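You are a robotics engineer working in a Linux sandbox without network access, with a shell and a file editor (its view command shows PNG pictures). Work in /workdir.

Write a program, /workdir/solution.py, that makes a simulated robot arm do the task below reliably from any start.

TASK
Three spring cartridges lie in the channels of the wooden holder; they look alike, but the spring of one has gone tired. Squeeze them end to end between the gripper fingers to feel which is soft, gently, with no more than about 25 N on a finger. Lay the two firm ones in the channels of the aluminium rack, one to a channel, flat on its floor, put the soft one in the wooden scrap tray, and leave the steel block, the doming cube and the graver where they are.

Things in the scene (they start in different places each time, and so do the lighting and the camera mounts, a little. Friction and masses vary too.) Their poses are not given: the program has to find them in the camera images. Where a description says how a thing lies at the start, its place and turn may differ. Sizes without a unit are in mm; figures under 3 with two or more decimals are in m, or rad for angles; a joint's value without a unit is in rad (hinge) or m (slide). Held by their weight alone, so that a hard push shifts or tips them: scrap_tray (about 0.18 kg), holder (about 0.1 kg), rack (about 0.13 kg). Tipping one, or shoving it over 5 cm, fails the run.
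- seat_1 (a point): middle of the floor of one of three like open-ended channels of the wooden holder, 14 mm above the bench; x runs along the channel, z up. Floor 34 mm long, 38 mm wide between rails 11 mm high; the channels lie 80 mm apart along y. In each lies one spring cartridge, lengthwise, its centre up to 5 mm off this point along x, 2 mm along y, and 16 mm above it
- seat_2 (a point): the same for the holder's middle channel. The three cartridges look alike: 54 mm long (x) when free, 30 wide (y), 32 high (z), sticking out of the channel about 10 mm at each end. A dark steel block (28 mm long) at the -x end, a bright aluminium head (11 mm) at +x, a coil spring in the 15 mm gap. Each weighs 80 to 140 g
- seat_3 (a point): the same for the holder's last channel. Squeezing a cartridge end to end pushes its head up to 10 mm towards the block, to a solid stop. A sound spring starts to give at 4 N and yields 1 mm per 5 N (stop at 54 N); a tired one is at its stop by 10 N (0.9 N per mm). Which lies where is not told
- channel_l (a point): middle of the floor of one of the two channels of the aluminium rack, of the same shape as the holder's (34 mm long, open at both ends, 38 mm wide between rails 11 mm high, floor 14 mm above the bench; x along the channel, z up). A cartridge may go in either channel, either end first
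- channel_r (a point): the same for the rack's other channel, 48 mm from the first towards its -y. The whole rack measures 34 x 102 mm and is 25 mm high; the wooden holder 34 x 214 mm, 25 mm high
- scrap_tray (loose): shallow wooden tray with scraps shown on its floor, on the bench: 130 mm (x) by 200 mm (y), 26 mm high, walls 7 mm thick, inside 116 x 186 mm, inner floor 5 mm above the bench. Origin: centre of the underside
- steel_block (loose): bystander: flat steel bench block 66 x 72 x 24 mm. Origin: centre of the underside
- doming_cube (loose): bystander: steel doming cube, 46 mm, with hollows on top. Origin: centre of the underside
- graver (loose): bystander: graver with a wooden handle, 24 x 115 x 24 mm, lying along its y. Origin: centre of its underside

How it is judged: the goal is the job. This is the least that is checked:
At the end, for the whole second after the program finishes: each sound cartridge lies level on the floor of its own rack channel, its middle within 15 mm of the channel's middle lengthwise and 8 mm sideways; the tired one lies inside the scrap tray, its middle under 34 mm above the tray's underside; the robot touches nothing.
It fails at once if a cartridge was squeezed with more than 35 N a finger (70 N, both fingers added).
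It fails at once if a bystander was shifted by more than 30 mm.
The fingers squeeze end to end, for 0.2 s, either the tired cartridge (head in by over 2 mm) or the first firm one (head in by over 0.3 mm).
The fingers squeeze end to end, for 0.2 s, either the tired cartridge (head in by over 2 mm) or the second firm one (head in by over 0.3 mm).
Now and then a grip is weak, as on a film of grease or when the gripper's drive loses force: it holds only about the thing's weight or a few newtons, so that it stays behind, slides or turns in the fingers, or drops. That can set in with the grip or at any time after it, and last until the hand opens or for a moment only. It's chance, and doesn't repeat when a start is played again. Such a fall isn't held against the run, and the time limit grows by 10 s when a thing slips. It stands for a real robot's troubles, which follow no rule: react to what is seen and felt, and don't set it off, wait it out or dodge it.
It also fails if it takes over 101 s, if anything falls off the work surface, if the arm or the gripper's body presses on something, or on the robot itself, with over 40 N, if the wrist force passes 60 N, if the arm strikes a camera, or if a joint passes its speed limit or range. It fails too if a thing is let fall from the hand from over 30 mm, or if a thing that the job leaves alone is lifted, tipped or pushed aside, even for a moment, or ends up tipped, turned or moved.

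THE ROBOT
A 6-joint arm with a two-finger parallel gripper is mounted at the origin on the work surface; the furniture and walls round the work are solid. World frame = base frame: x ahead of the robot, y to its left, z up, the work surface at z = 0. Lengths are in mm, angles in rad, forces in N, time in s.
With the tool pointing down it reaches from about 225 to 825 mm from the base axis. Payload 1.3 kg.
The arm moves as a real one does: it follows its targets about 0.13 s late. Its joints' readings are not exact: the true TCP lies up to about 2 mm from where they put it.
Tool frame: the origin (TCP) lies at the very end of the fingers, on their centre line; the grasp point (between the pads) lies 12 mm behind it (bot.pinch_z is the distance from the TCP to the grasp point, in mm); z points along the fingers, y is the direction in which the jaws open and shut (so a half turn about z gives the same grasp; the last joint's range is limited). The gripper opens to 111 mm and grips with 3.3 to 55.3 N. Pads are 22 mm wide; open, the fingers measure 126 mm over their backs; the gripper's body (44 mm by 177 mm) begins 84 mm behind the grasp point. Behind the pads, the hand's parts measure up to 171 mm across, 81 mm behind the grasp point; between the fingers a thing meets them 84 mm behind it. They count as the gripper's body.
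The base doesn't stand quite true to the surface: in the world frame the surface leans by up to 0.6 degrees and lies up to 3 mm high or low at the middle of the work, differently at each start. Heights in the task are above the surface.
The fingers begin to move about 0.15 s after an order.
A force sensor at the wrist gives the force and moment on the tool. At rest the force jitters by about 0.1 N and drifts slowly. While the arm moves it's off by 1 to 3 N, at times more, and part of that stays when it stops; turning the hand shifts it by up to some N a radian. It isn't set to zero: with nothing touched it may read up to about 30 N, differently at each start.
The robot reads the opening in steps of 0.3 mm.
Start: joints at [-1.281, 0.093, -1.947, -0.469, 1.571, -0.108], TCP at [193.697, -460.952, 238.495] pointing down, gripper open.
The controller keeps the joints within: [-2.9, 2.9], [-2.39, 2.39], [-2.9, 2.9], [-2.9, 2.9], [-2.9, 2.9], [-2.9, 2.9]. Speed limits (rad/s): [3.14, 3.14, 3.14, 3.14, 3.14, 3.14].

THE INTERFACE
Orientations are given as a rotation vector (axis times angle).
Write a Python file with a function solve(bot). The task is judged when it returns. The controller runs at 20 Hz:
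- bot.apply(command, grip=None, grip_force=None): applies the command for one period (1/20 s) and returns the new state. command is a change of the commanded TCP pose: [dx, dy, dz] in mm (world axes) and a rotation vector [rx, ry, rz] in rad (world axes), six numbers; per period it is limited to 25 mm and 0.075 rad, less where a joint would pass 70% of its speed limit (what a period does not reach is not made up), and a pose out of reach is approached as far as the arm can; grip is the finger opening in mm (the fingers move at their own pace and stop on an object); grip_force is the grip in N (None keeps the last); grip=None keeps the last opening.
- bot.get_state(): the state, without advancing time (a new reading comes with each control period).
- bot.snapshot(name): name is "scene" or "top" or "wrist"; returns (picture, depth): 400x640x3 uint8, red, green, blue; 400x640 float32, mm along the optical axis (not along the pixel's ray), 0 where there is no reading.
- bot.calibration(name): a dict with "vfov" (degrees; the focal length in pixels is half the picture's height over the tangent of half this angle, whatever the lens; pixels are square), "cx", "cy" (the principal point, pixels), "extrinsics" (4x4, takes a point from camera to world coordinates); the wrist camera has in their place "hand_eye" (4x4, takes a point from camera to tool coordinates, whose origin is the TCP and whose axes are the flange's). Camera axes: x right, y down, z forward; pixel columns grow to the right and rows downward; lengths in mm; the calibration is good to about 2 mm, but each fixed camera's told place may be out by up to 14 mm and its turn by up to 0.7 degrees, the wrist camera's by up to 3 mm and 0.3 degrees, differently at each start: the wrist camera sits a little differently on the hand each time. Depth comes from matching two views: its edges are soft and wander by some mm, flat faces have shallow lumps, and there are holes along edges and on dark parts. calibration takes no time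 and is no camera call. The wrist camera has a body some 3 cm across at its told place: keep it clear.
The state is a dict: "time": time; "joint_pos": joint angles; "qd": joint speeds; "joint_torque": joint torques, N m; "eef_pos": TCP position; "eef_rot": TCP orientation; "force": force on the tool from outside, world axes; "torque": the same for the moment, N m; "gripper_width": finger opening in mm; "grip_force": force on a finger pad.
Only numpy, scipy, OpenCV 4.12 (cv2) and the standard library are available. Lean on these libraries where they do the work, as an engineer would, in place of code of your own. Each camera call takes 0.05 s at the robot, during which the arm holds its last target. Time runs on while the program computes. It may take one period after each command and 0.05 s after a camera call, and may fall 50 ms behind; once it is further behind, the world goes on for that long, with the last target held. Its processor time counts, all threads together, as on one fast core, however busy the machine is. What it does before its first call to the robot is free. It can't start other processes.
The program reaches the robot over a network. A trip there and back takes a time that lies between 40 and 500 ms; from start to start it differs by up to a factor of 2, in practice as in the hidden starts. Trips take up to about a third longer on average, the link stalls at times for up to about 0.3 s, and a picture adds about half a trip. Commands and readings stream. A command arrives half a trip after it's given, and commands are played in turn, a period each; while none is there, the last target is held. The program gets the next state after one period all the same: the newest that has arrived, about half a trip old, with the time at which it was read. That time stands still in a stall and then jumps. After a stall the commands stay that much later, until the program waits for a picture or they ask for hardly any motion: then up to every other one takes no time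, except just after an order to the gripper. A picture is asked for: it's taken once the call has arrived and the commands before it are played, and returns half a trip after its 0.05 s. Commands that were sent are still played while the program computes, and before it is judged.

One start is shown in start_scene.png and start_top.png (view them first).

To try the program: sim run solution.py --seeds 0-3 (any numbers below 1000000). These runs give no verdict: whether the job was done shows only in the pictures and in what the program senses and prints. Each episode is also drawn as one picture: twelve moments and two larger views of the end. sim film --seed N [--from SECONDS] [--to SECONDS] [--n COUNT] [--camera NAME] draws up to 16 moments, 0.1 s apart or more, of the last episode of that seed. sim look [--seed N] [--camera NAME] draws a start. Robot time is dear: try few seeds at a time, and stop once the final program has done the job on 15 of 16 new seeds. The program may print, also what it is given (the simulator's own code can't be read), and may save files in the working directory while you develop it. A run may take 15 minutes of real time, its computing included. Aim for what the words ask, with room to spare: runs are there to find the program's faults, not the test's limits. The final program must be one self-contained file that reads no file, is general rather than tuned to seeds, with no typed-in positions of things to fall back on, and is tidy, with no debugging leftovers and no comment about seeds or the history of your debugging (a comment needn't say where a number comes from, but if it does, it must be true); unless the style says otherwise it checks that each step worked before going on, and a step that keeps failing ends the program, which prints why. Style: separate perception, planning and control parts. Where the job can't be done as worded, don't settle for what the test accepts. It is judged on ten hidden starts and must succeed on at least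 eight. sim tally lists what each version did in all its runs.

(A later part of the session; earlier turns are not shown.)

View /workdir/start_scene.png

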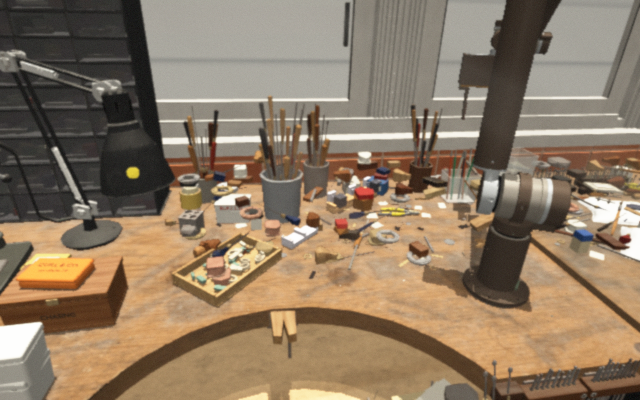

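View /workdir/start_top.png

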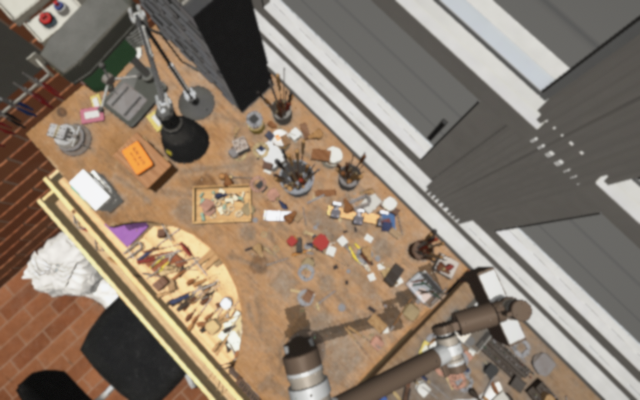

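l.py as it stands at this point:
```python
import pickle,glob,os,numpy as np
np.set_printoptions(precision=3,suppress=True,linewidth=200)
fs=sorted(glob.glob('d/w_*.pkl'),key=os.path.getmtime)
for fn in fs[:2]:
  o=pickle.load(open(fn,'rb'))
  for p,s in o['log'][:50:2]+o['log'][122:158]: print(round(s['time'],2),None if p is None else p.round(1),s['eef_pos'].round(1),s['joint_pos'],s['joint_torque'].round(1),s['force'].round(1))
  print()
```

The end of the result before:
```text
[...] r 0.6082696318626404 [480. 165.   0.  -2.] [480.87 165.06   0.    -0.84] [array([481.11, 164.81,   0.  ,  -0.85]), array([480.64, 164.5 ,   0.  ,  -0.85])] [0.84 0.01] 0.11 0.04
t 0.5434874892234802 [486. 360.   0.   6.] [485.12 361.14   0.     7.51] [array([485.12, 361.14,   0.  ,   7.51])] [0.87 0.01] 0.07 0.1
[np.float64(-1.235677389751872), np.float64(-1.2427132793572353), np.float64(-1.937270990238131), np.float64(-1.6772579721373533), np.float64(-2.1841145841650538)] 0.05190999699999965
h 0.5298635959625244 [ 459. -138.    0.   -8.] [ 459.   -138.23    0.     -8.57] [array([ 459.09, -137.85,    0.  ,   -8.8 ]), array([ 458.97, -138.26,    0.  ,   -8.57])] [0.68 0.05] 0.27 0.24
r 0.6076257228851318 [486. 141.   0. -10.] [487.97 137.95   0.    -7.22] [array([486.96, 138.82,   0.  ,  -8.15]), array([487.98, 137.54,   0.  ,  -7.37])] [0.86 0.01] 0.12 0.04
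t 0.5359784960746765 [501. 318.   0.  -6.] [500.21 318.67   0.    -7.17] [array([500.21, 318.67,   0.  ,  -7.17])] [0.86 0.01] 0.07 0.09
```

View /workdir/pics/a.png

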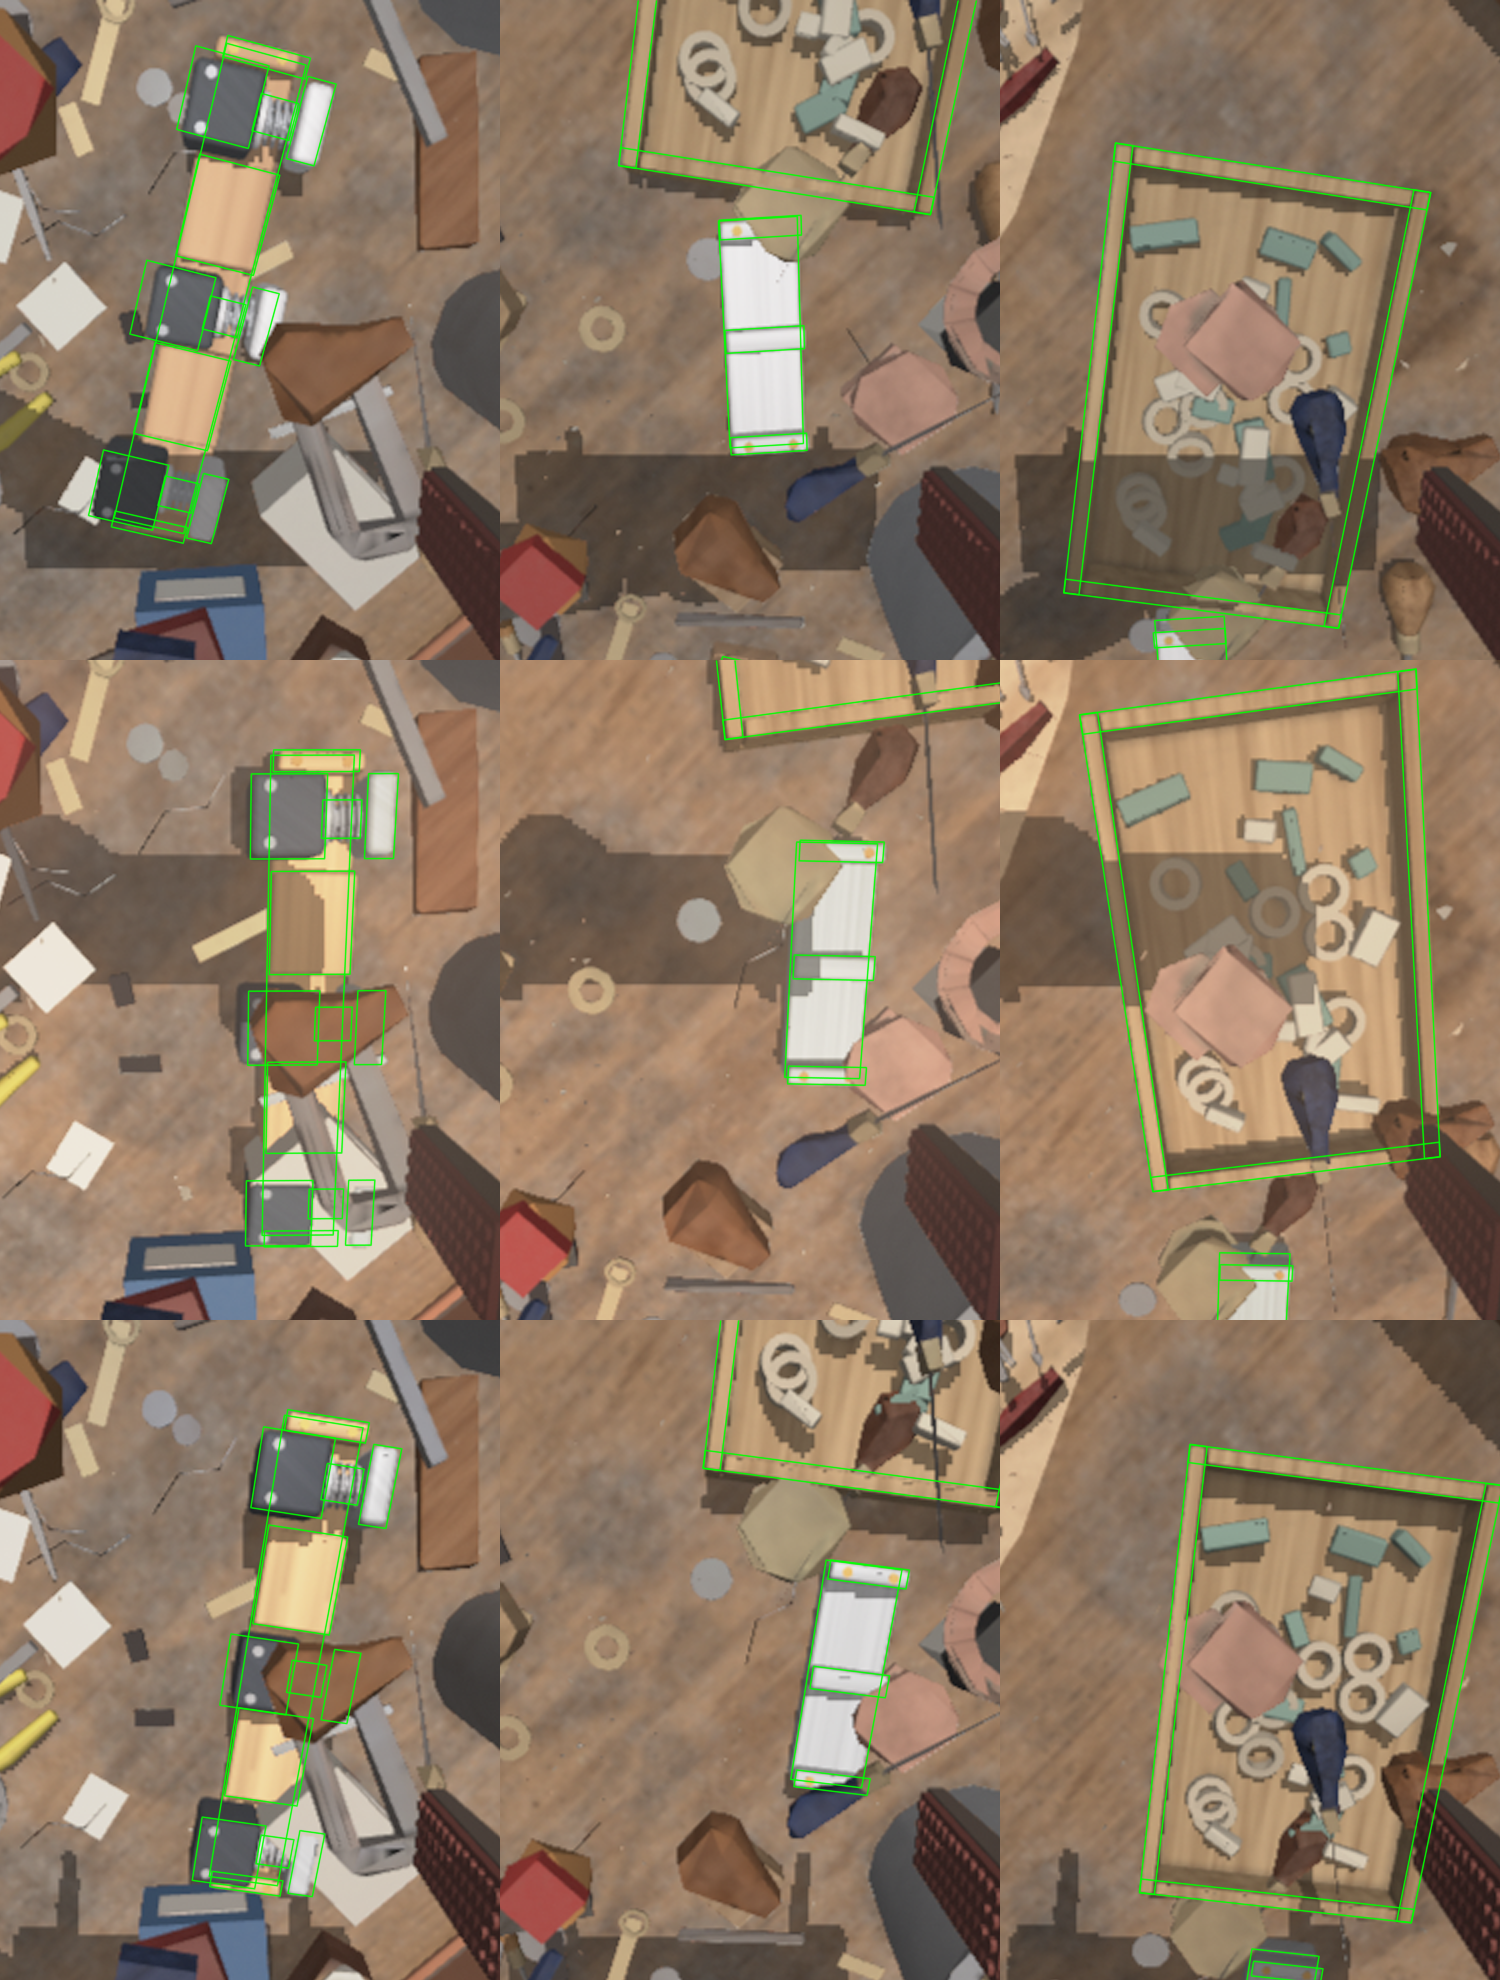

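```bash
cd /workdir; cat > p2.py <<'E'


def distance_to(boxes, where, points):
    """Signed distance from points to the nearest box."""
    local = transform(np.linalg.inv(where), points)[:, None]
    excess = np.maximum(boxes[:, ::2] - local, local - boxes[:, 1::2])
    return (np.linalg.norm(np.maximum(excess, 0), axis=2) + np.minimum(excess.max(2), 0)).min(1)


# ---------------------------------------------------------------------------------------------
# Planning
# ---------------------------------------------------------------------------------------------

GRIP_DEPTH = 9.0
CARRY_HEIGHT = 62.0
LOOK_HEIGHT = 140.0


def pointing_down(position, yaw):
    return pose(position, (0, 0, yaw)) @ pose(rotvec=(np.pi, 0, 0))


def wrist_turn(hand):
    """Yaw of the hand against the arm's plane, unwrapped to the range that is worked in."""
    return (heading(hand) - np.arctan2(hand[1, 3], hand[0, 3]) + 1.5) % (2 * np.pi) - 1.5


def look_pose(thing, offset):
    return pointing_down((thing[0, 3] + offset[0], thing[1, 3] + offset[1], LOOK_HEIGHT), np.pi / 2)


def at_height(hand, z):
    return shifted(hand, (0, 0, z - hand[2, 3]))


def plan_grasp(cartridge):
    options = [pointing_down(cartridge[:3, 3] - (0, 0, GRIP_DEPTH), heading(cartridge) + side)
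               for side in (np.pi / 2, -np.pi / 2)]
    return min(options, key=lambda hand: abs(wrist_turn(hand) - 1.0))


def plan_release(goal, held):
    options = [goal @ pose(rotvec=(0, 0, turn)) @ pose((3, 0, 0)) @ np.linalg.inv(held) for turn in (0, np.pi)]
    return min(options, key=lambda hand: abs(wrist_turn(hand) - 1.0))


# ---------------------------------------------------------------------------------------------
# Control
# ---------------------------------------------------------------------------------------------

PERIOD = 0.05


class Arm:
    """Streams smooth motions. Poses are those of the TCP, in the world frame."""

    TURN_RATE = 1.2
    BLEND = np.hanning(10)[1:-1] / np.hanning(10).sum()

    def __init__(self, bot):
        self.bot = bot
        self.state = bot.get_state()
        self.target = self.hand
        self.calibration = bot.calibration("wrist")

    @property
    def hand(self):
        return pose(self.state["eef_pos"], self.state["eef_rot"])

    @property
    def width(self):
        return self.state["gripper_width"]

    def tick(self, change=np.zeros(6), **grip):
        self.state = self.bot.apply(change, **grip)
        self.target = shifted(self.target, change[:3])
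        self.target[:3, :3] = Rotation.from_rotvec(change[3:]).as_matrix() @ self.target[:3, :3]

    def move(self, *waypoints, speed=280.0, stop=None):
        """Follow the waypoints, rounding the corners. False if `stop` cut the motion short."""
        steps, start = [], self.target
        for end in waypoints:
            shift = end[:3, 3] - start[:3, 3]
            turn = Rotation.from_matrix(end[:3, :3] @ start[:3, :3].T).as_rotvec()
            count = 1 + int(max(np.linalg.norm(shift) / speed, np.linalg.norm(turn) / self.TURN_RATE) / PERIOD)
            steps += [np.r_[shift, turn] / count] * count
            start = end
        for change in np.apply_along_axis(np.convolve, 0, np.array(steps), self.BLEND):
            self.tick(change)
            if stop and stop():
                return False
        return True

    def settle(self, stop=None):
        """Hold until the readings show the arm at rest on its target."""
        for count in range(30):
            self.tick()
            if stop and stop():
                return False
            arrived = np.linalg.norm(self.hand[:3, 3] - self.target[:3, 3]) < 2.5
            if np.abs(self.state["qd"]).max() < 0.015 and (arrived and count >= 3 or count >= 16):
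                break
        return True

    def adopt_reading(self):
        """Take the resting pose as the commanded one, which the robot does not report."""
        for _ in range(8):
            self.tick()
        self.target = self.hand

    def snapshot(self):
        self.settle()
        picture, depth = self.bot.snapshot("wrist")
        self.state = self.bot.get_state()
        return picture, depth

    def look(self):
        return View(*self.snapshot(), self.calibration, self.hand @ self.calibration["hand_eye"]).level()

    def look_in_hand(self):
        return View(*self.snapshot(), self.calibration, self.calibration["hand_eye"])

    def force_guard(self, limit):
        """A test for `move` that trips when the wrist force has changed by more than the limit."""
        zero = self.state["force"].copy()
        return lambda: np.linalg.norm(self.state["force"] - zero) > limit

    def open(self, width):
        self.tick(grip=width)
        for _ in range(50):
            if abs(self.width - width) < 2:
                return
            self.tick()
        raise JobError("the fingers do not open")

    def squeeze(self, force):
        self.tick(grip=20.0, grip_force=force)
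        for _ in range(30):
            self.tick()
        return self.width, self.state["grip_force"]


# ---------------------------------------------------------------------------------------------
# The job
# ---------------------------------------------------------------------------------------------

class Job:
    def __init__(self, bot):
        self.arm = Arm(bot)
        self.views = []

    def to_world(self, hand):
        view = min(self.views, key=lambda v: np.linalg.norm(v.camera[:3, 3] - hand[:3, 3]))
        return shifted(hand, (0, 0, view.bench @ (*hand[:2, 3], 1)))

    def move(self, *waypoints, **options):
        return self.arm.move(*map(self.to_world, waypoints), **options)

    def look_from(self, *hands):
        for hand in hands:
            self.arm.move(hand)
            self.views.append(self.arm.look())
        return self.views[-len(hands):]

    def survey(self):
        arm = self.arm
        sweep = [pointing_down((380, y, 260), np.pi / 2) for y in (-140, 80, 300)]
        x, y, z = arm.target[:3, 3]
        arm.move(pointing_down((0.85 * x, 0.85 * y, z + 80), heading(arm.target) + 0.5), at_height(sweep[0], 280))
        arm.settle()
        arm.adopt_reading()
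        survey = Survey(self.look_from(*sweep))
        self.holder = survey.find("holder", FULL_HOLDER, (25, 46), 2 * np.pi)
        self.rack = survey.find("rack", RACK, (14, 25), np.pi)
        self.tray = fit(TRAY_WALLS, survey.find("tray", TRAY_WALLS, (26,), np.pi), survey.views[-1:])
        views = self.look_from(look_pose(self.rack, (-20, 10)), look_pose(self.rack, (-60, -50)))
        self.rack = fit(RACK, self.rack, views)
        views = self.look_from(look_pose(self.holder, (-40, 0)), look_pose(self.holder, (-90, -70)))
        self.holder = fit(HOLDER, self.holder, views)
        self.cartridges = [fit(CARTRIDGE, in_channel(self.holder, y), views, [(HOLDER, self.holder)]) for y in SEATS_Y]
        self.cartridges.sort(key=lambda c: np.linalg.norm(c[:3, 3] - self.rack[:3, 3]))

    def run(self):
        self.survey()
        arm = self.arm
        free = list(CHANNELS_Y)
        for c in self.cartridges:
            grasp = plan_grasp(c)
            arm.tick(grip=80)
            self.move(at_height(grasp, CARRY_HEIGHT + 10), at_height(grasp, CARRY_HEIGHT)); arm.settle()
            self.move(grasp, speed=60, stop=arm.force_guard(10)); arm.settle()
            print('sq', arm.squeeze(6)); print('sq', arm.squeeze(18))
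            tired = arm.width < 48
            held = np.linalg.inv(self.to_world(grasp)) @ self.to_world(c)
            self.move(at_height(grasp, CARRY_HEIGHT), speed=80)
            boxes = cartridge_boxes(arm.width)
            v = arm.look_in_hand(); held = fit(boxes, held, [v], freedom=FREE); print('held', arm.width, held[:3, 3], Rotation.from_matrix(held[:3,:3]).as_euler('xyz',degrees=True), agreement(boxes, held, [v]))
            goal = self.tray @ pose((-10, -30, TRAY_FLOOR + HEIGHT / 2)) if tired else in_channel(self.rack, free.pop())
            rel = plan_release(goal, held)
            self.move(at_height(rel, CARRY_HEIGHT), speed=200)
            v = arm.look_in_hand(); held = fit(boxes, held, [v], freedom=FREE); print('held', arm.width, held[:3, 3], Rotation.from_matrix(held[:3,:3]).as_euler('xyz',degrees=True), agreement(boxes, held, [v]))
            rel = plan_release(goal, held)
            self.move(shifted(rel, (0, 0, 18)), speed=80); arm.settle()
            print('down', self.move(shifted(rel, (0, 0, -3)), speed=15, stop=arm.force_guard(5)), arm.hand[2,3]-self.to_world(rel)[2,3]); arm.settle()
            arm.open(70)
            self.move(at_height(rel, 110), speed=150)
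            v = arm.look(); got = fit(CARTRIDGE, goal @ pose((3,0,0)), [v], [(RACK, self.rack)], FREE)
            print('placed', (np.linalg.inv(goal) @ got)[:3, 3], agreement(CARTRIDGE, got, [v]), arm.state['time'])


def solve(bot):
    try:
        Job(bot).run()
    except JobError as error:
        print("stopped:", error)
E
cat > dev.py <<'E'


# ---- development wrapper: records states and pictures
import pickle as _pk, builtins as _bi
np.set_printoptions(precision=2, suppress=True, linewidth=160)
_solve = solve
class _Rec:
    def __init__(s, bot): s.b=bot; s.log=[]; s.shots=[]; s.pinch_z=bot.pinch_z
    def apply(s, c, **k):
        st=s.b.apply(c, **k); s.log.append((np.array(c),k,st)); return st
    def snapshot(s, n):
        r=s.b.snapshot(n); s.shots.append((r,s.b.calibration(n),s.b.get_state())); return r
    def __getattr__(s, n): return getattr(s.b, n)
def solve(bot):
    r=_Rec(bot); tag='%d'%(abs(bot.calibration('top')['extrinsics'][0,3])*1000%100000)
    print('tag',tag)
    try: _solve(r)
    finally:
        g=[l[2]['grip_force'] for l in r.log]
        print('end',bot.get_state()['time'],'max grip',max(g))
        _pk.dump({'log':r.log,'shots':r.shots},open('d/r_%s.pkl'%tag,'wb'))
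E
cat p1.py p2.py dev.py > run.py; sim run run.py --seeds 0-1
```

```text
seed 0: ran (65.13 s, 0.51 s of it while the program computed)
  peaks (forces smoothed over 0.04 s; joint_speed as a share of its limit): {'wrist_N': 9.48, 'joint_speed': 0.37}
  printed:
    tag 95980
    sq (48.202000000000005, 5.983877778053284)
    sq (43.507000000000005, 17.961699664592743)
    held 43.507000000000005 [ 0.07  1.41 -8.51] [175.02   0.    89.95] (np.float64(0.9170130641330166), np.float64(0.025237529691211402))
    held 43.507000000000005 [ 0.01  1.51 -8.64] [176.73  -0.38  90.5 ] (np.float64(0.9171029668411868), np.float64(0.029522978475858056))
    down True 0.4457939846866523
    placed [3.3  0.87 0.1 ] (np.float64(0.9218810726778081), np.float64(0.017100660707345512)) 31.1667
    sq (53.523, 5.9954629093408585)
    sq (51.019, 17.993262112140656)
    held 51.019 [ 0.13  1.36 -8.68] [176.08   0.43  90.42] (np.float64(0.8327502691065662), np.float64(0.038482238966630784))
    held 51.019 [ 0.06  1.6  -8.2 ] [175.42   0.24  90.17] (np.float64(0.8981645139360979), np.float64(0.030455472467709042))
    down False 0.13508831034078383
    placed [ 4.79  1.29 -0.19] (np.float64(0.9163179916317992), np.float64(0.032712057816660325)) 47.675
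    sq (53.523, 5.993958413600922)
    sq (51.019, 17.98978954553604)
    held 51.019 [ 0.1   1.63 -8.62] [176.06   0.25  90.43] (np.float64(0.8917428725121033), np.float64(0.04047875201721356))
    held 51.019 [ 0.12  1.81 -8.32] [175.28  -0.3   89.97] (np.float64(0.9051571642400327), np.float64(0.03850864063137842))
    down False 0.27686006373846794
    placed [ 5.13  0.87 -0.36] (np.float64(0.9160597930241472), np.float64(0.03219624377155998)) 63.7333
    end 63.7333 max grip 18.108234107494354
seed 1: stopped at 32.37 s: the force at the wrist passed 60 N (32.37 s, 0.35 s of it while the program computed)
  peaks (forces smoothed over 0.04 s; joint_speed as a share of its limit): {'wrist_N': 60.92, 'joint_speed': 0.62}
  printed:
    tag 96679
    sq (53.523, 5.981432273983955)
    sq (51.019, 17.95567810535431)
    held 51.019 [-0.8  -1.49 -9.31] [177.54  -0.39  89.26] (np.float64(0.8980319640734381), np.float64(0.04609694888389909))
    held 51.019 [-0.68 -1.21 -9.13] [176.52  -0.79  89.1 ] (np.float64(0.9072645023948909), np.float64(0.04230973922299095))
    down True 0.947110663669001
    placed [3.1  1.36 0.05] (np.float64(0.8969410050983249), np.float64(0.03423160961398398)) 30.7833
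seed 0 drawn, picture: /workdir/pics/film_9_0.png
seed 1 drawn, picture: /workdir/pics/film_9_1.png
2 run
```

View /workdir/pics/film_9_0.png

View /workdir/pics/film_9_1.png

```bash
cd /workdir; cat > l.py <<'E'
import pickle,sys,numpy as np
np.set_printoptions(precision=1,suppress=True,linewidth=200)
o=pickle.load(open('d/r_%s.pkl'%sys.argv[1],'rb'));a,b=map(float,sys.argv[2:4]);k=int(sys.argv[4]) if len(sys.argv)>4 else 1
for c,g,s in o['log'][::k]:
    if a<=s['time']<=b: print('%.2f'%s['time'],c[:3],s['eef_pos'],s['force'],'%.1f %.1f'%(s['gripper_width'],s['grip_force']),'%.3f'%abs(s['qd']).max(),g or '')
E
ls d; python3 l.py 96679 30.5 33;python3 l.py 95980 34.5 46.5 2
```

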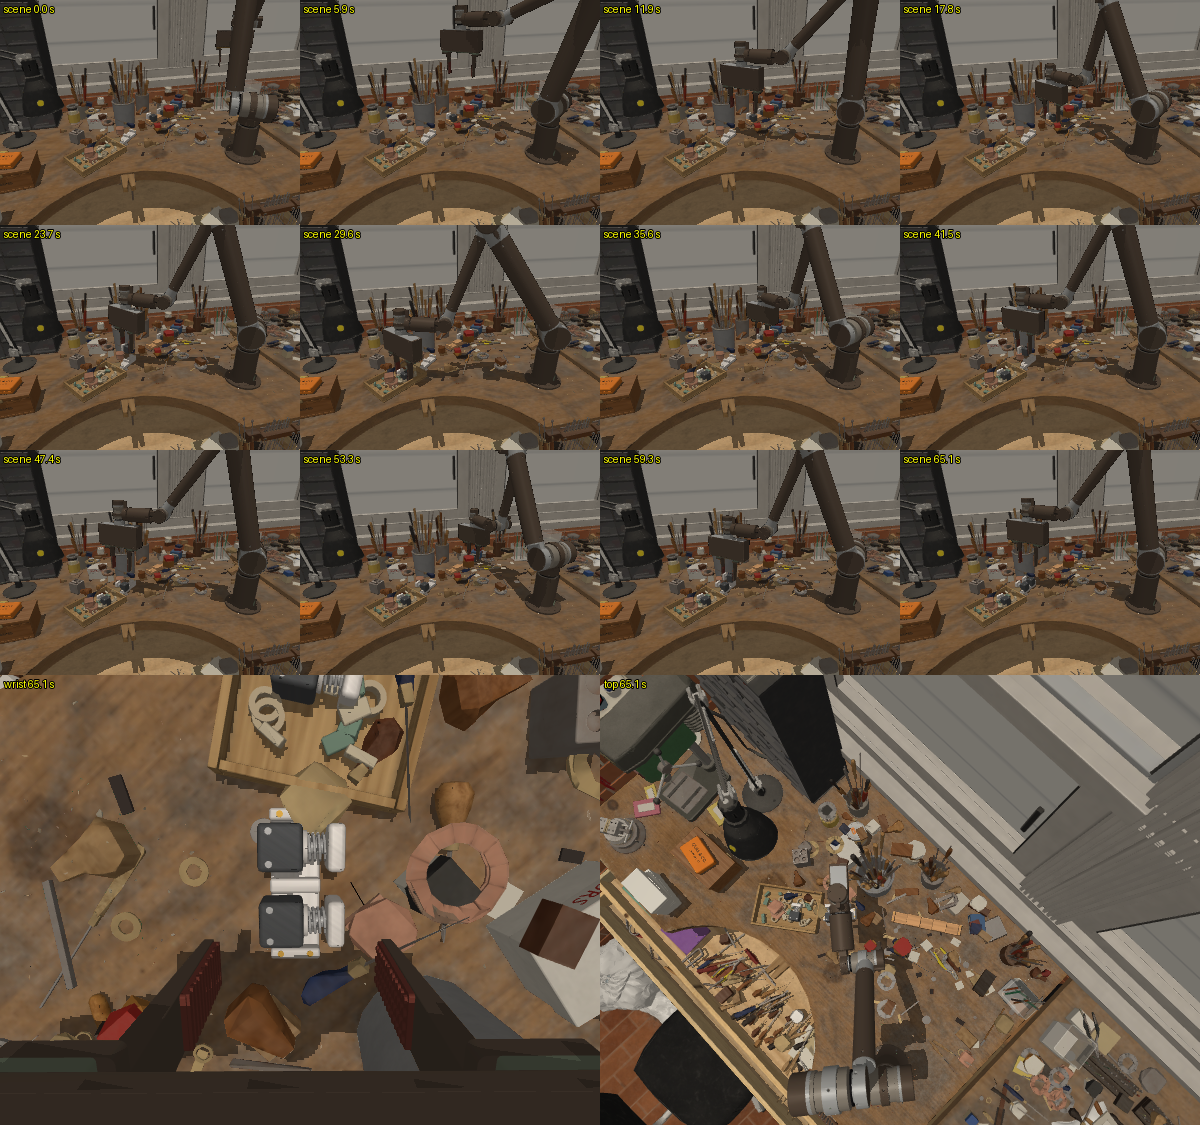

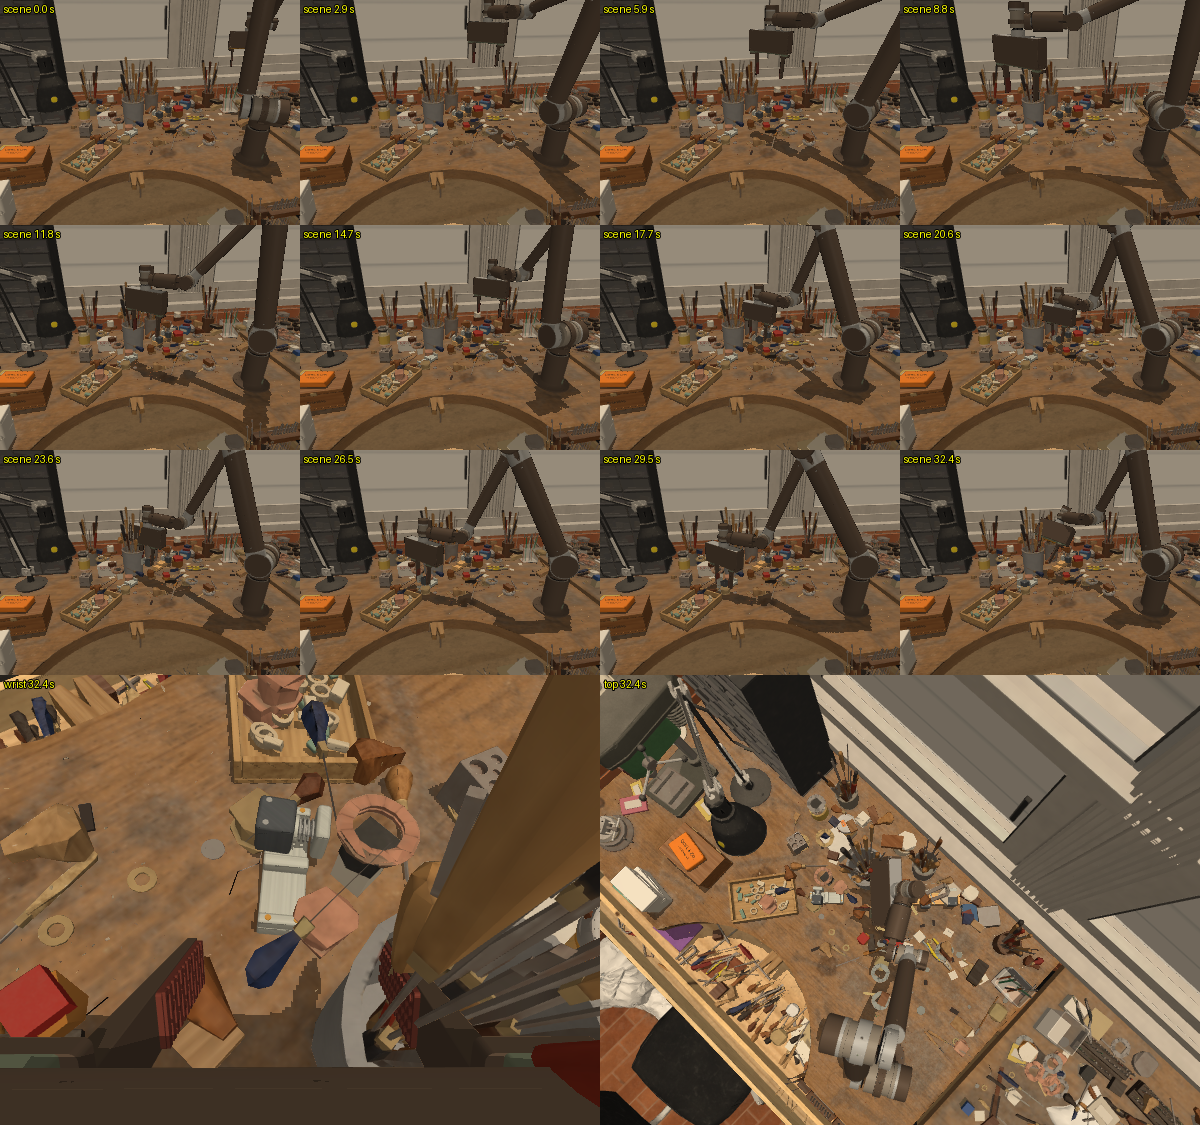

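```text
cap_12008.pkl
cap_35752.pkl
cap_84695.pkl
cap_937.pkl
r_95980.pkl
w_36747.pkl
w_46389.pkl
w_63657.pkl
34.61 [-0.  -0.  -0.8] [ 429.3 -119.3   35.4] [  1.9   4.4 -10. ] 80.1 0.0 0.075 
34.71 [-0.  -0.  -0.1] [ 430.1 -119.4   34.4] [ 2.4  4.3 -9. ] 80.1 0.0 0.126 
34.82 [0. 0. 0.] [ 429.7 -118.5   29.6] [ 2.4  5.3 -9.6] 80.1 0.0 0.147 
34.91 [0. 0. 0.] [ 429.5 -118.4   26.4] [ 1.9  5.1 -9.8] 80.1 0.0 0.091 
35.00 [0. 0. 0.] [ 429.4 -118.5   24.9] [  2.3   4.5 -10.2] 80.1 0.0 0.036 
35.11 [0. 0. 0.] [ 429.5 -118.7   24.6] [ 2.6  4.7 -9.9] 80.1 0.0 0.008 
35.22 [0. 0. 0.] [ 429.5 -118.8   24.6] [ 2.3  4.7 -9.9] 80.1 0.0 0.001 
35.32 [0. 0. 0.] [ 429.5 -118.8   24.5] [ 2.4  4.7 -9.9] 80.1 0.0 0.002 
35.42 [0. 0. 0.] [ 429.4 -118.8   24.5] [ 2.3  4.7 -9.8] 75.7 0.0 0.001 
35.50 [0. 0. 0.] [ 429.4 -118.8   24.5] [ 2.4  4.6 -9.6] 64.2 0.0 0.002 
35.62 [0. 0. 0.] [ 429.3 -119.    24.5] [ 2.3  4.6 -9.8] 53.5 6.0 0.017 
35.71 [0. 0. 0.] [ 429.3 -119.    24.5] [  2.3   4.5 -10. ] 53.5 6.0 0.003 
35.82 [0. 0. 0.] [ 429.3 -119.1   24.5] [  2.3   4.6 -10.1] 53.5 6.0 0.003 
35.92 [0. 0. 0.] [ 429.3 -119.1   24.5] [ 2.3  4.7 -9.9] 53.5 6.0 0.001 
36.02 [0. 0. 0.] [ 429.3 -119.    24.5] [  2.3   4.5 -10. ] 53.5 6.0 0.001 
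36.11 [0. 0. 0.] [ 429.3 -119.    24.5] [  2.3   4.6 -10. ] 53.5 6.0 0.001 
36.20 [0. 0. 0.] [ 429.3 -119.1   24.5] [ 2.4  4.4 -9.8] 53.5 6.0 0.001 
36.32 [0. 0. 0.] [ 429.3 -119.    24.5] [ 2.4  4.7 -9.9] 53.5 6.0 0.001 
36.41 [0. 0. 0.] [ 429.3 -119.    24.5] [  2.3   4.7 -10.1] 53.5 6.0 0.001 
36.52 [0. 0. 0.] [ 429.3 -119.    24.5] [  2.5   4.5 -10. ] 53.5 6.0 0.001 
36.62 [0. 0. 0.] [ 429.3 -119.1   24.5] [ 2.3  4.7 -9.9] 53.5 6.0 0.001 
36.72 [0. 0. 0.] [ 429.3 -119.    24.5] [  2.4   4.6 -10. ] 53.5 6.0 0.001 {'grip': 20.0, 'grip_force': 18}
36.82 [0. 0. 0.] [ 429.4 -119.2   24.6] [ 1.8  4.6 -7.2] 51.0 18.0 0.016 
36.92 [0. 0. 0.] [ 429.3 -119.2   24.6] [ 2.7  4.8 -9.4] 51.0 18.0 0.014 
37.02 [0. 0. 0.] [ 429.3 -119.2   24.6] [ 2.7  4.7 -9.8] 51.0 18.0 0.012 
37.12 [0. 0. 0.] [ 429.3 -119.1   24.6] [  2.6   4.7 -10.1] 51.0 18.0 0.005 
37.20 [0. 0. 0.] [ 429.3 -119.1   24.5] [ 2.6  4.4 -9.9] 51.0 18.0 0.002 
37.31 [0. 0. 0.] [ 429.4 -119.2   24.6] [ 2.7  4.6 -9.7] 51.0 18.0 0.003 
37.42 [0. 0. 0.] [ 429.3 -119.2   24.6] [ 2.4  4.7 -9.7] 51.0 18.0 0.003 
37.51 [0. 0. 0.] [ 429.3 -119.2   24.6] [ 2.5  4.6 -9.8] 51.0 18.0 0.001 
37.61 [0. 0. 0.] [ 429.3 -119.2   24.6] [ 2.4  4.5 -9.8] 51.0 18.0 0.001 
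37.69 [0. 0. 0.] [ 429.4 -119.2   24.6] [ 2.5  4.6 -9.8] 51.0 18.0 0.002 
37.82 [0. 0. 0.] [ 429.4 -119.2   24.6] [ 2.5  4.5 -9.7] 51.0 18.0 0.002 
37.92 [0. 0. 0.] [ 429.3 -119.1   24.6] [ 2.4  4.6 -9.7] 51.0 18.0 0.002 
38.02 [0. 0. 0.] [ 429.3 -119.2   24.6] [ 2.5  4.5 -9.8] 51.0 18.0 0.001 
38.12 [0. 0. 0.] [ 429.3 -119.2   24.6] [ 2.4  4.5 -9.9] 51.0 18.0 0.001 
38.21 [0. 0. 0.] [ 429.4 -119.2   24.6] [ 2.5  4.6 -9.7] 51.0 18.0 0.002 
38.32 [-0.  -0.   0.4] [ 429.3 -119.2   24.6] [ 2.5  4.7 -9.7] 51.0 18.0 0.002 
38.42 [-0.  -0.   1.9] [ 429.3 -119.2   24.6] [ 2.5  4.5 -9.6] 51.0 18.0 0.001 
38.51 [-0.  -0.   3.3] [ 429.4 -119.1   24.6] [ 2.4  4.5 -9.7] 51.0 18.0 0.001 
38.62 [-0.  -0.   3.7] [ 427.4 -118.4   24.6] [  1.8   4.6 -11.1] 51.0 18.0 0.245 
38.71 [-0.  -0.   3.7] [ 426.3 -117.5   28.7] [  3.    4.4 -11.3] 51.0 18.0 0.238 
38.81 [-0.  -0.   3.6] [ 425.6 -116.8   35.9] [  2.2   5.  -11.4] 51.0 18.0 0.275 
38.81 [-0.  -0.   2.7] [ 425.6 -116.8   35.9] [  2.2   5.  -11.4] 51.0 18.0 0.275 
39.01 [-0.  -0.   1.1] [ 428.7 -118.1   52.9] [  2.6   4.5 -10.2] 51.0 18.0 0.144 
39.11 [-0.  -0.   0.1] [ 428.5 -117.7   56.7] [  2.    5.  -11.8] 51.0 18.0 0.192 
39.22 [0. 0. 0.] [ 429.3 -118.1   62.2] [  1.5   5.2 -10.7] 51.0 18.0 0.132 
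39.32 [0. 0. 0.] [ 429.4 -118.3   64.7] [  2.2   4.6 -10.9] 51.0 18.0 0.053 
39.41 [0. 0. 0.] [ 429.3 -118.3   65.2] [  2.4   4.7 -10.9] 51.0 18.0 0.016 
39.71 [0.  0.3 0. ] [ 429.3 -118.5   65.3] [  2.4   4.7 -11. ] 51.0 18.0 0.001 
39.82 [0.2 2.8 0. ] [ 429.4 -118.5   65.3] [  2.4   4.8 -10.7] 51.0 18.0 0.001 
39.92 [0.5 7.  0. ] [ 429.4 -118.5   65.3] [  2.6   4.7 -10.9] 51.0 18.0 0.037 
40.01 [0.7 9.5 0.1] [ 429.2 -119.    66.2] [  1.9   3.3 -11. ] 51.0 18.0 0.158 
40.11 [0.7 9.8 0.1] [ 432.4 -108.7   67.4] [  2.1   3.4 -10.5] 51.0 18.0 0.292 
40.20 [0.7 9.8 0.1] [433.7 -93.2  67.4] [  2.6   4.2 -10.2] 51.0 18.0 0.385 
40.31 [0.7 9.8 0.1] [435.5 -72.5  67.5] [  2.6   5.9 -11.6] 51.0 18.0 0.416 
40.41 [0.7 9.8 0.1] [437.2 -52.9  67.7] [  1.7   4.8 -10.7] 51.0 18.0 0.422 
40.50 [0.7 9.8 0.1] [438.8 -34.9  68. ] [  4.2   3.6 -10.8] 51.0 18.0 0.425 
40.61 [0.7 9.8 0.1] [439.7 -13.5  67.7] [  2.2   4.6 -11.6] 51.0 18.0 0.427 
40.72 [0.7 9.8 0.1] [439.5   8.   67.4] [  2.9   2.7 -10.1] 51.0 18.0 0.426 
40.81 [0.7 9.8 0.1] [439.5  26.   67.6] [  1.8   3.7 -11. ] 51.0 18.0 0.423 
40.90 [0.7 9.8 0.1] [441.5  43.8  69.5] [  2.6   4.5 -10.4] 51.0 18.0 0.423 
41.02 [0.7 9.8 0.1] [443.4  66.5  70.3] [  2.5   4.3 -11.4] 51.0 18.0 0.416 
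41.12 [0.7 9.8 0.1] [445.   86.   70.5] [  1.3   5.2 -10.7] 51.0 18.0 0.408 
41.22 [0.7 9.5 0.1] [446.5 105.5  70.6] [  1.7   4.2 -10.1] 51.0 18.0 0.403 
41.30 [0.5 7.  0. ] [447.7 121.8  70.7] [  3.6   4.6 -11.4] 51.0 18.0 0.393 
41.41 [0.2 2.8 0. ] [449.2 142.7  70.9] [  3.    4.3 -12. ] 51.0 18.0 0.375 
41.52 [0.  0.3 0. ] [449.6 162.6  71. ] [  2.6   4.3 -10.9] 51.0 18.0 0.347 
41.62 [0. 0. 0.] [449.3 174.2  70.1] [  2.8   4.9 -11.4] 51.0 18.0 0.395 
41.72 [0. 0. 0.] [450.6 173.   68.7] [  2.7   4.8 -11.1] 51.0 18.0 0.119 
41.82 [0. 0. 0.] [450.7 173.4  67.9] [  2.1   4.3 -11.1] 51.0 18.0 0.044 
41.92 [0. 0. 0.] [450.7 173.7  67.5] [  2.5   4.2 -10.7] 51.0 18.0 0.010 
42.19 [-0.   0.  -0.4] [450.7 174.1  67.1] [  2.7   4.5 -10.9] 51.0 18.0 0.004 
42.29 [-0.   0.  -1.8] [450.7 174.2  67. ] [  2.7   4.4 -10.6] 51.0 18.0 0.008 
42.39 [-0.   0.  -3.3] [450.4 174.3  65.9] [  2.3   4.5 -10.7] 51.0 18.0 0.057 
42.48 [-0.   0.  -3.3] [452.  175.   64.1] [  2.4   3.8 -10.6] 51.0 18.0 0.203 
42.59 [-0.   0.  -1.8] [453.5 175.8  59.5] [  2.7   4.4 -10.3] 51.0 18.0 0.235 
42.69 [-0.   0.  -0.4] [452.  175.3  52.3] [  3.    5.1 -10.4] 51.0 18.0 0.214 
42.79 [0. 0. 0.] [451.3 174.7  47.5] [  2.8   4.3 -11.1] 51.0 18.0 0.121 
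42.88 [0. 0. 0.] [451.  174.4  45.7] [  2.5   4.8 -11. ] 51.0 18.0 0.048 
42.99 [0. 0. 0.] [451.1 174.2  45.3] [  2.6   4.8 -10.7] 51.0 18.0 0.009 
43.08 [-0.   0.  -0.1] [451.  174.1  45.2] [  2.4   4.6 -10.7] 51.0 18.0 0.004 
43.19 [-0.   0.  -0.4] [450.8 174.   45.1] [  2.5   4.7 -10.7] 51.0 18.0 0.003 
43.27 [-0.   0.  -0.6] [450.8 174.   45.1] [  2.5   4.4 -10.5] 51.0 18.0 0.011 
43.38 [-0.   0.  -0.7] [450.8 174.   44.4] [  2.5   5.  -11. ] 51.0 18.0 0.027 
43.48 [-0.   0.  -0.7] [450.7 174.   43.2] [  2.7   4.7 -10.5] 51.0 18.0 0.044 
43.59 [-0.   0.  -0.7] [450.6 174.   41.7] [  2.5   4.7 -11.1] 51.0 18.0 0.050 
43.69 [-0.   0.  -0.7] [450.6 174.   40.2] [  2.7   4.5 -10.5] 51.0 18.0 0.051 
43.79 [-0.   0.  -0.7] [450.6 174.   38.8] [  2.4   4.5 -10.4] 51.0 18.0 0.050 
43.88 [-0.   0.  -0.7] [450.6 174.   37.6] [  2.8   4.2 -10.6] 51.0 18.0 0.050 
43.88 [-0.   0.  -0.7] [450.6 174.   37.6] [  2.8   4.2 -10.6] 51.0 18.0 0.050 
44.08 [-0.   0.  -0.7] [450.5 174.   34.8] [  2.4   4.3 -10.8] 51.0 18.0 0.025 
44.18 [-0.   0.  -0.7] [450.8 174.   34.1] [  2.8   4.7 -10.6] 51.0 18.0 0.040 
44.29 [-0.   0.  -0.7] [450.7 174.   32.6] [  2.6   4.8 -10.8] 51.0 18.0 0.047 
44.38 [-0.   0.  -0.7] [450.7 174.   31.3] [  2.1   4.5 -11.2] 51.0 18.0 0.050 
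44.49 [-0.   0.  -0.7] [450.7 174.   29.7] [  2.6   4.7 -10.8] 51.0 18.0 0.050 
44.58 [-0.   0.  -0.5] [450.7 174.   28.4] [  2.6   4.5 -10.8] 51.0 18.0 0.050 
44.69 [-0.   0.  -0.2] [451.  174.1  27.2] [ 2.   4.3 -8.9] 51.0 18.0 0.061 
44.79 [-0.  0. -0.] [452.2 174.4  27.1] [ 1.5  4.  -5.2] 51.0 18.0 0.180 
44.89 [0. 0. 0.] [453.  174.6  27. ] [ 1.   4.  -1.4] 51.3 18.0 0.037 
44.99 [0. 0. 0.] [453.3 174.7  27. ] [ 0.6  3.9 -0.8] 51.3 18.0 0.009 
45.09 [0. 0. 0.] [453.3 174.7  27. ] [ 0.3  3.7 -0.5] 51.3 18.0 0.001 
45.19 [0. 0. 0.] [453.4 174.8  27. ] [ 0.8  3.6 -0.9] 51.3 18.0 0.002 
45.28 [0. 0. 0.] [453.4 174.8  27. ] [ 0.8  4.  -0.8] 51.3 18.0 0.001 
45.35 [0. 0. 0.] [453.4 174.8  27. ] [ 0.7  3.8 -0.8] 51.3 18.0 0.000 
45.49 [0. 0. 0.] [453.4 174.8  27. ] [ 0.9  3.8 -0.8] 51.3 18.0 0.001 
45.56 [0. 0. 0.] [453.4 174.8  27.1] [ 0.7  3.8 -0.9] 51.3 18.0 0.001 
45.69 [0. 0. 0.] [453.4 174.8  27. ] [ 0.5  3.7 -0.9] 51.3 18.0 0.001 {'grip': 70}
45.79 [0. 0. 0.] [453.4 174.8  27. ] [ 0.7  3.9 -0.9] 51.3 18.0 0.001 
45.87 [0. 0. 0.] [453.4 174.8  27. ] [ 0.8  3.9 -1. ] 51.3 18.0 0.001 
45.99 [0. 0. 0.] [452.  174.2  25.5] [ 2.4  3.7 -9.7] 57.6 0.0 0.087 
46.09 [0. 0. 0.] [451.  174.4  24.3] [ 2.7  4.5 -9.3] 68.2 0.0 0.032 
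46.19 [-0.   0.   0.8] [450.4 174.2  23.8] [  2.3   4.4 -10.3] 69.8 0.0 0.036 
46.29 [-0.   0.   3.5] [450.1 174.1  23.6] [  2.4   4.3 -10.8] 70.1 0.0 0.020 
46.39 [-0.   0.   6.2] [449.9 174.   23.5] [ 2.4  5.  -9.8] 70.1 0.0 0.081 
46.49 [-0.  0.  7.] [447.1 173.3  23. ] [  2.5   5.7 -11.8] 70.1 0.0 0.214 
Traceback (most recent call last):
  File "/workdir/l.py", line 3, in <module>
    o=pickle.load(open('d/r_%s.pkl'%sys.argv[1],'rb'));a,b=map(float,sys.argv[2:4]);k=int(sys.argv[4]) if len(sys.argv)>4 else 1
                  ~~~~^^^^^^^^^^^^^^^^^^^^^^^^^^^^^^^
FileNotFoundError: [Errno 2] No such file or directory: 'd/r_96679.pkl'
```

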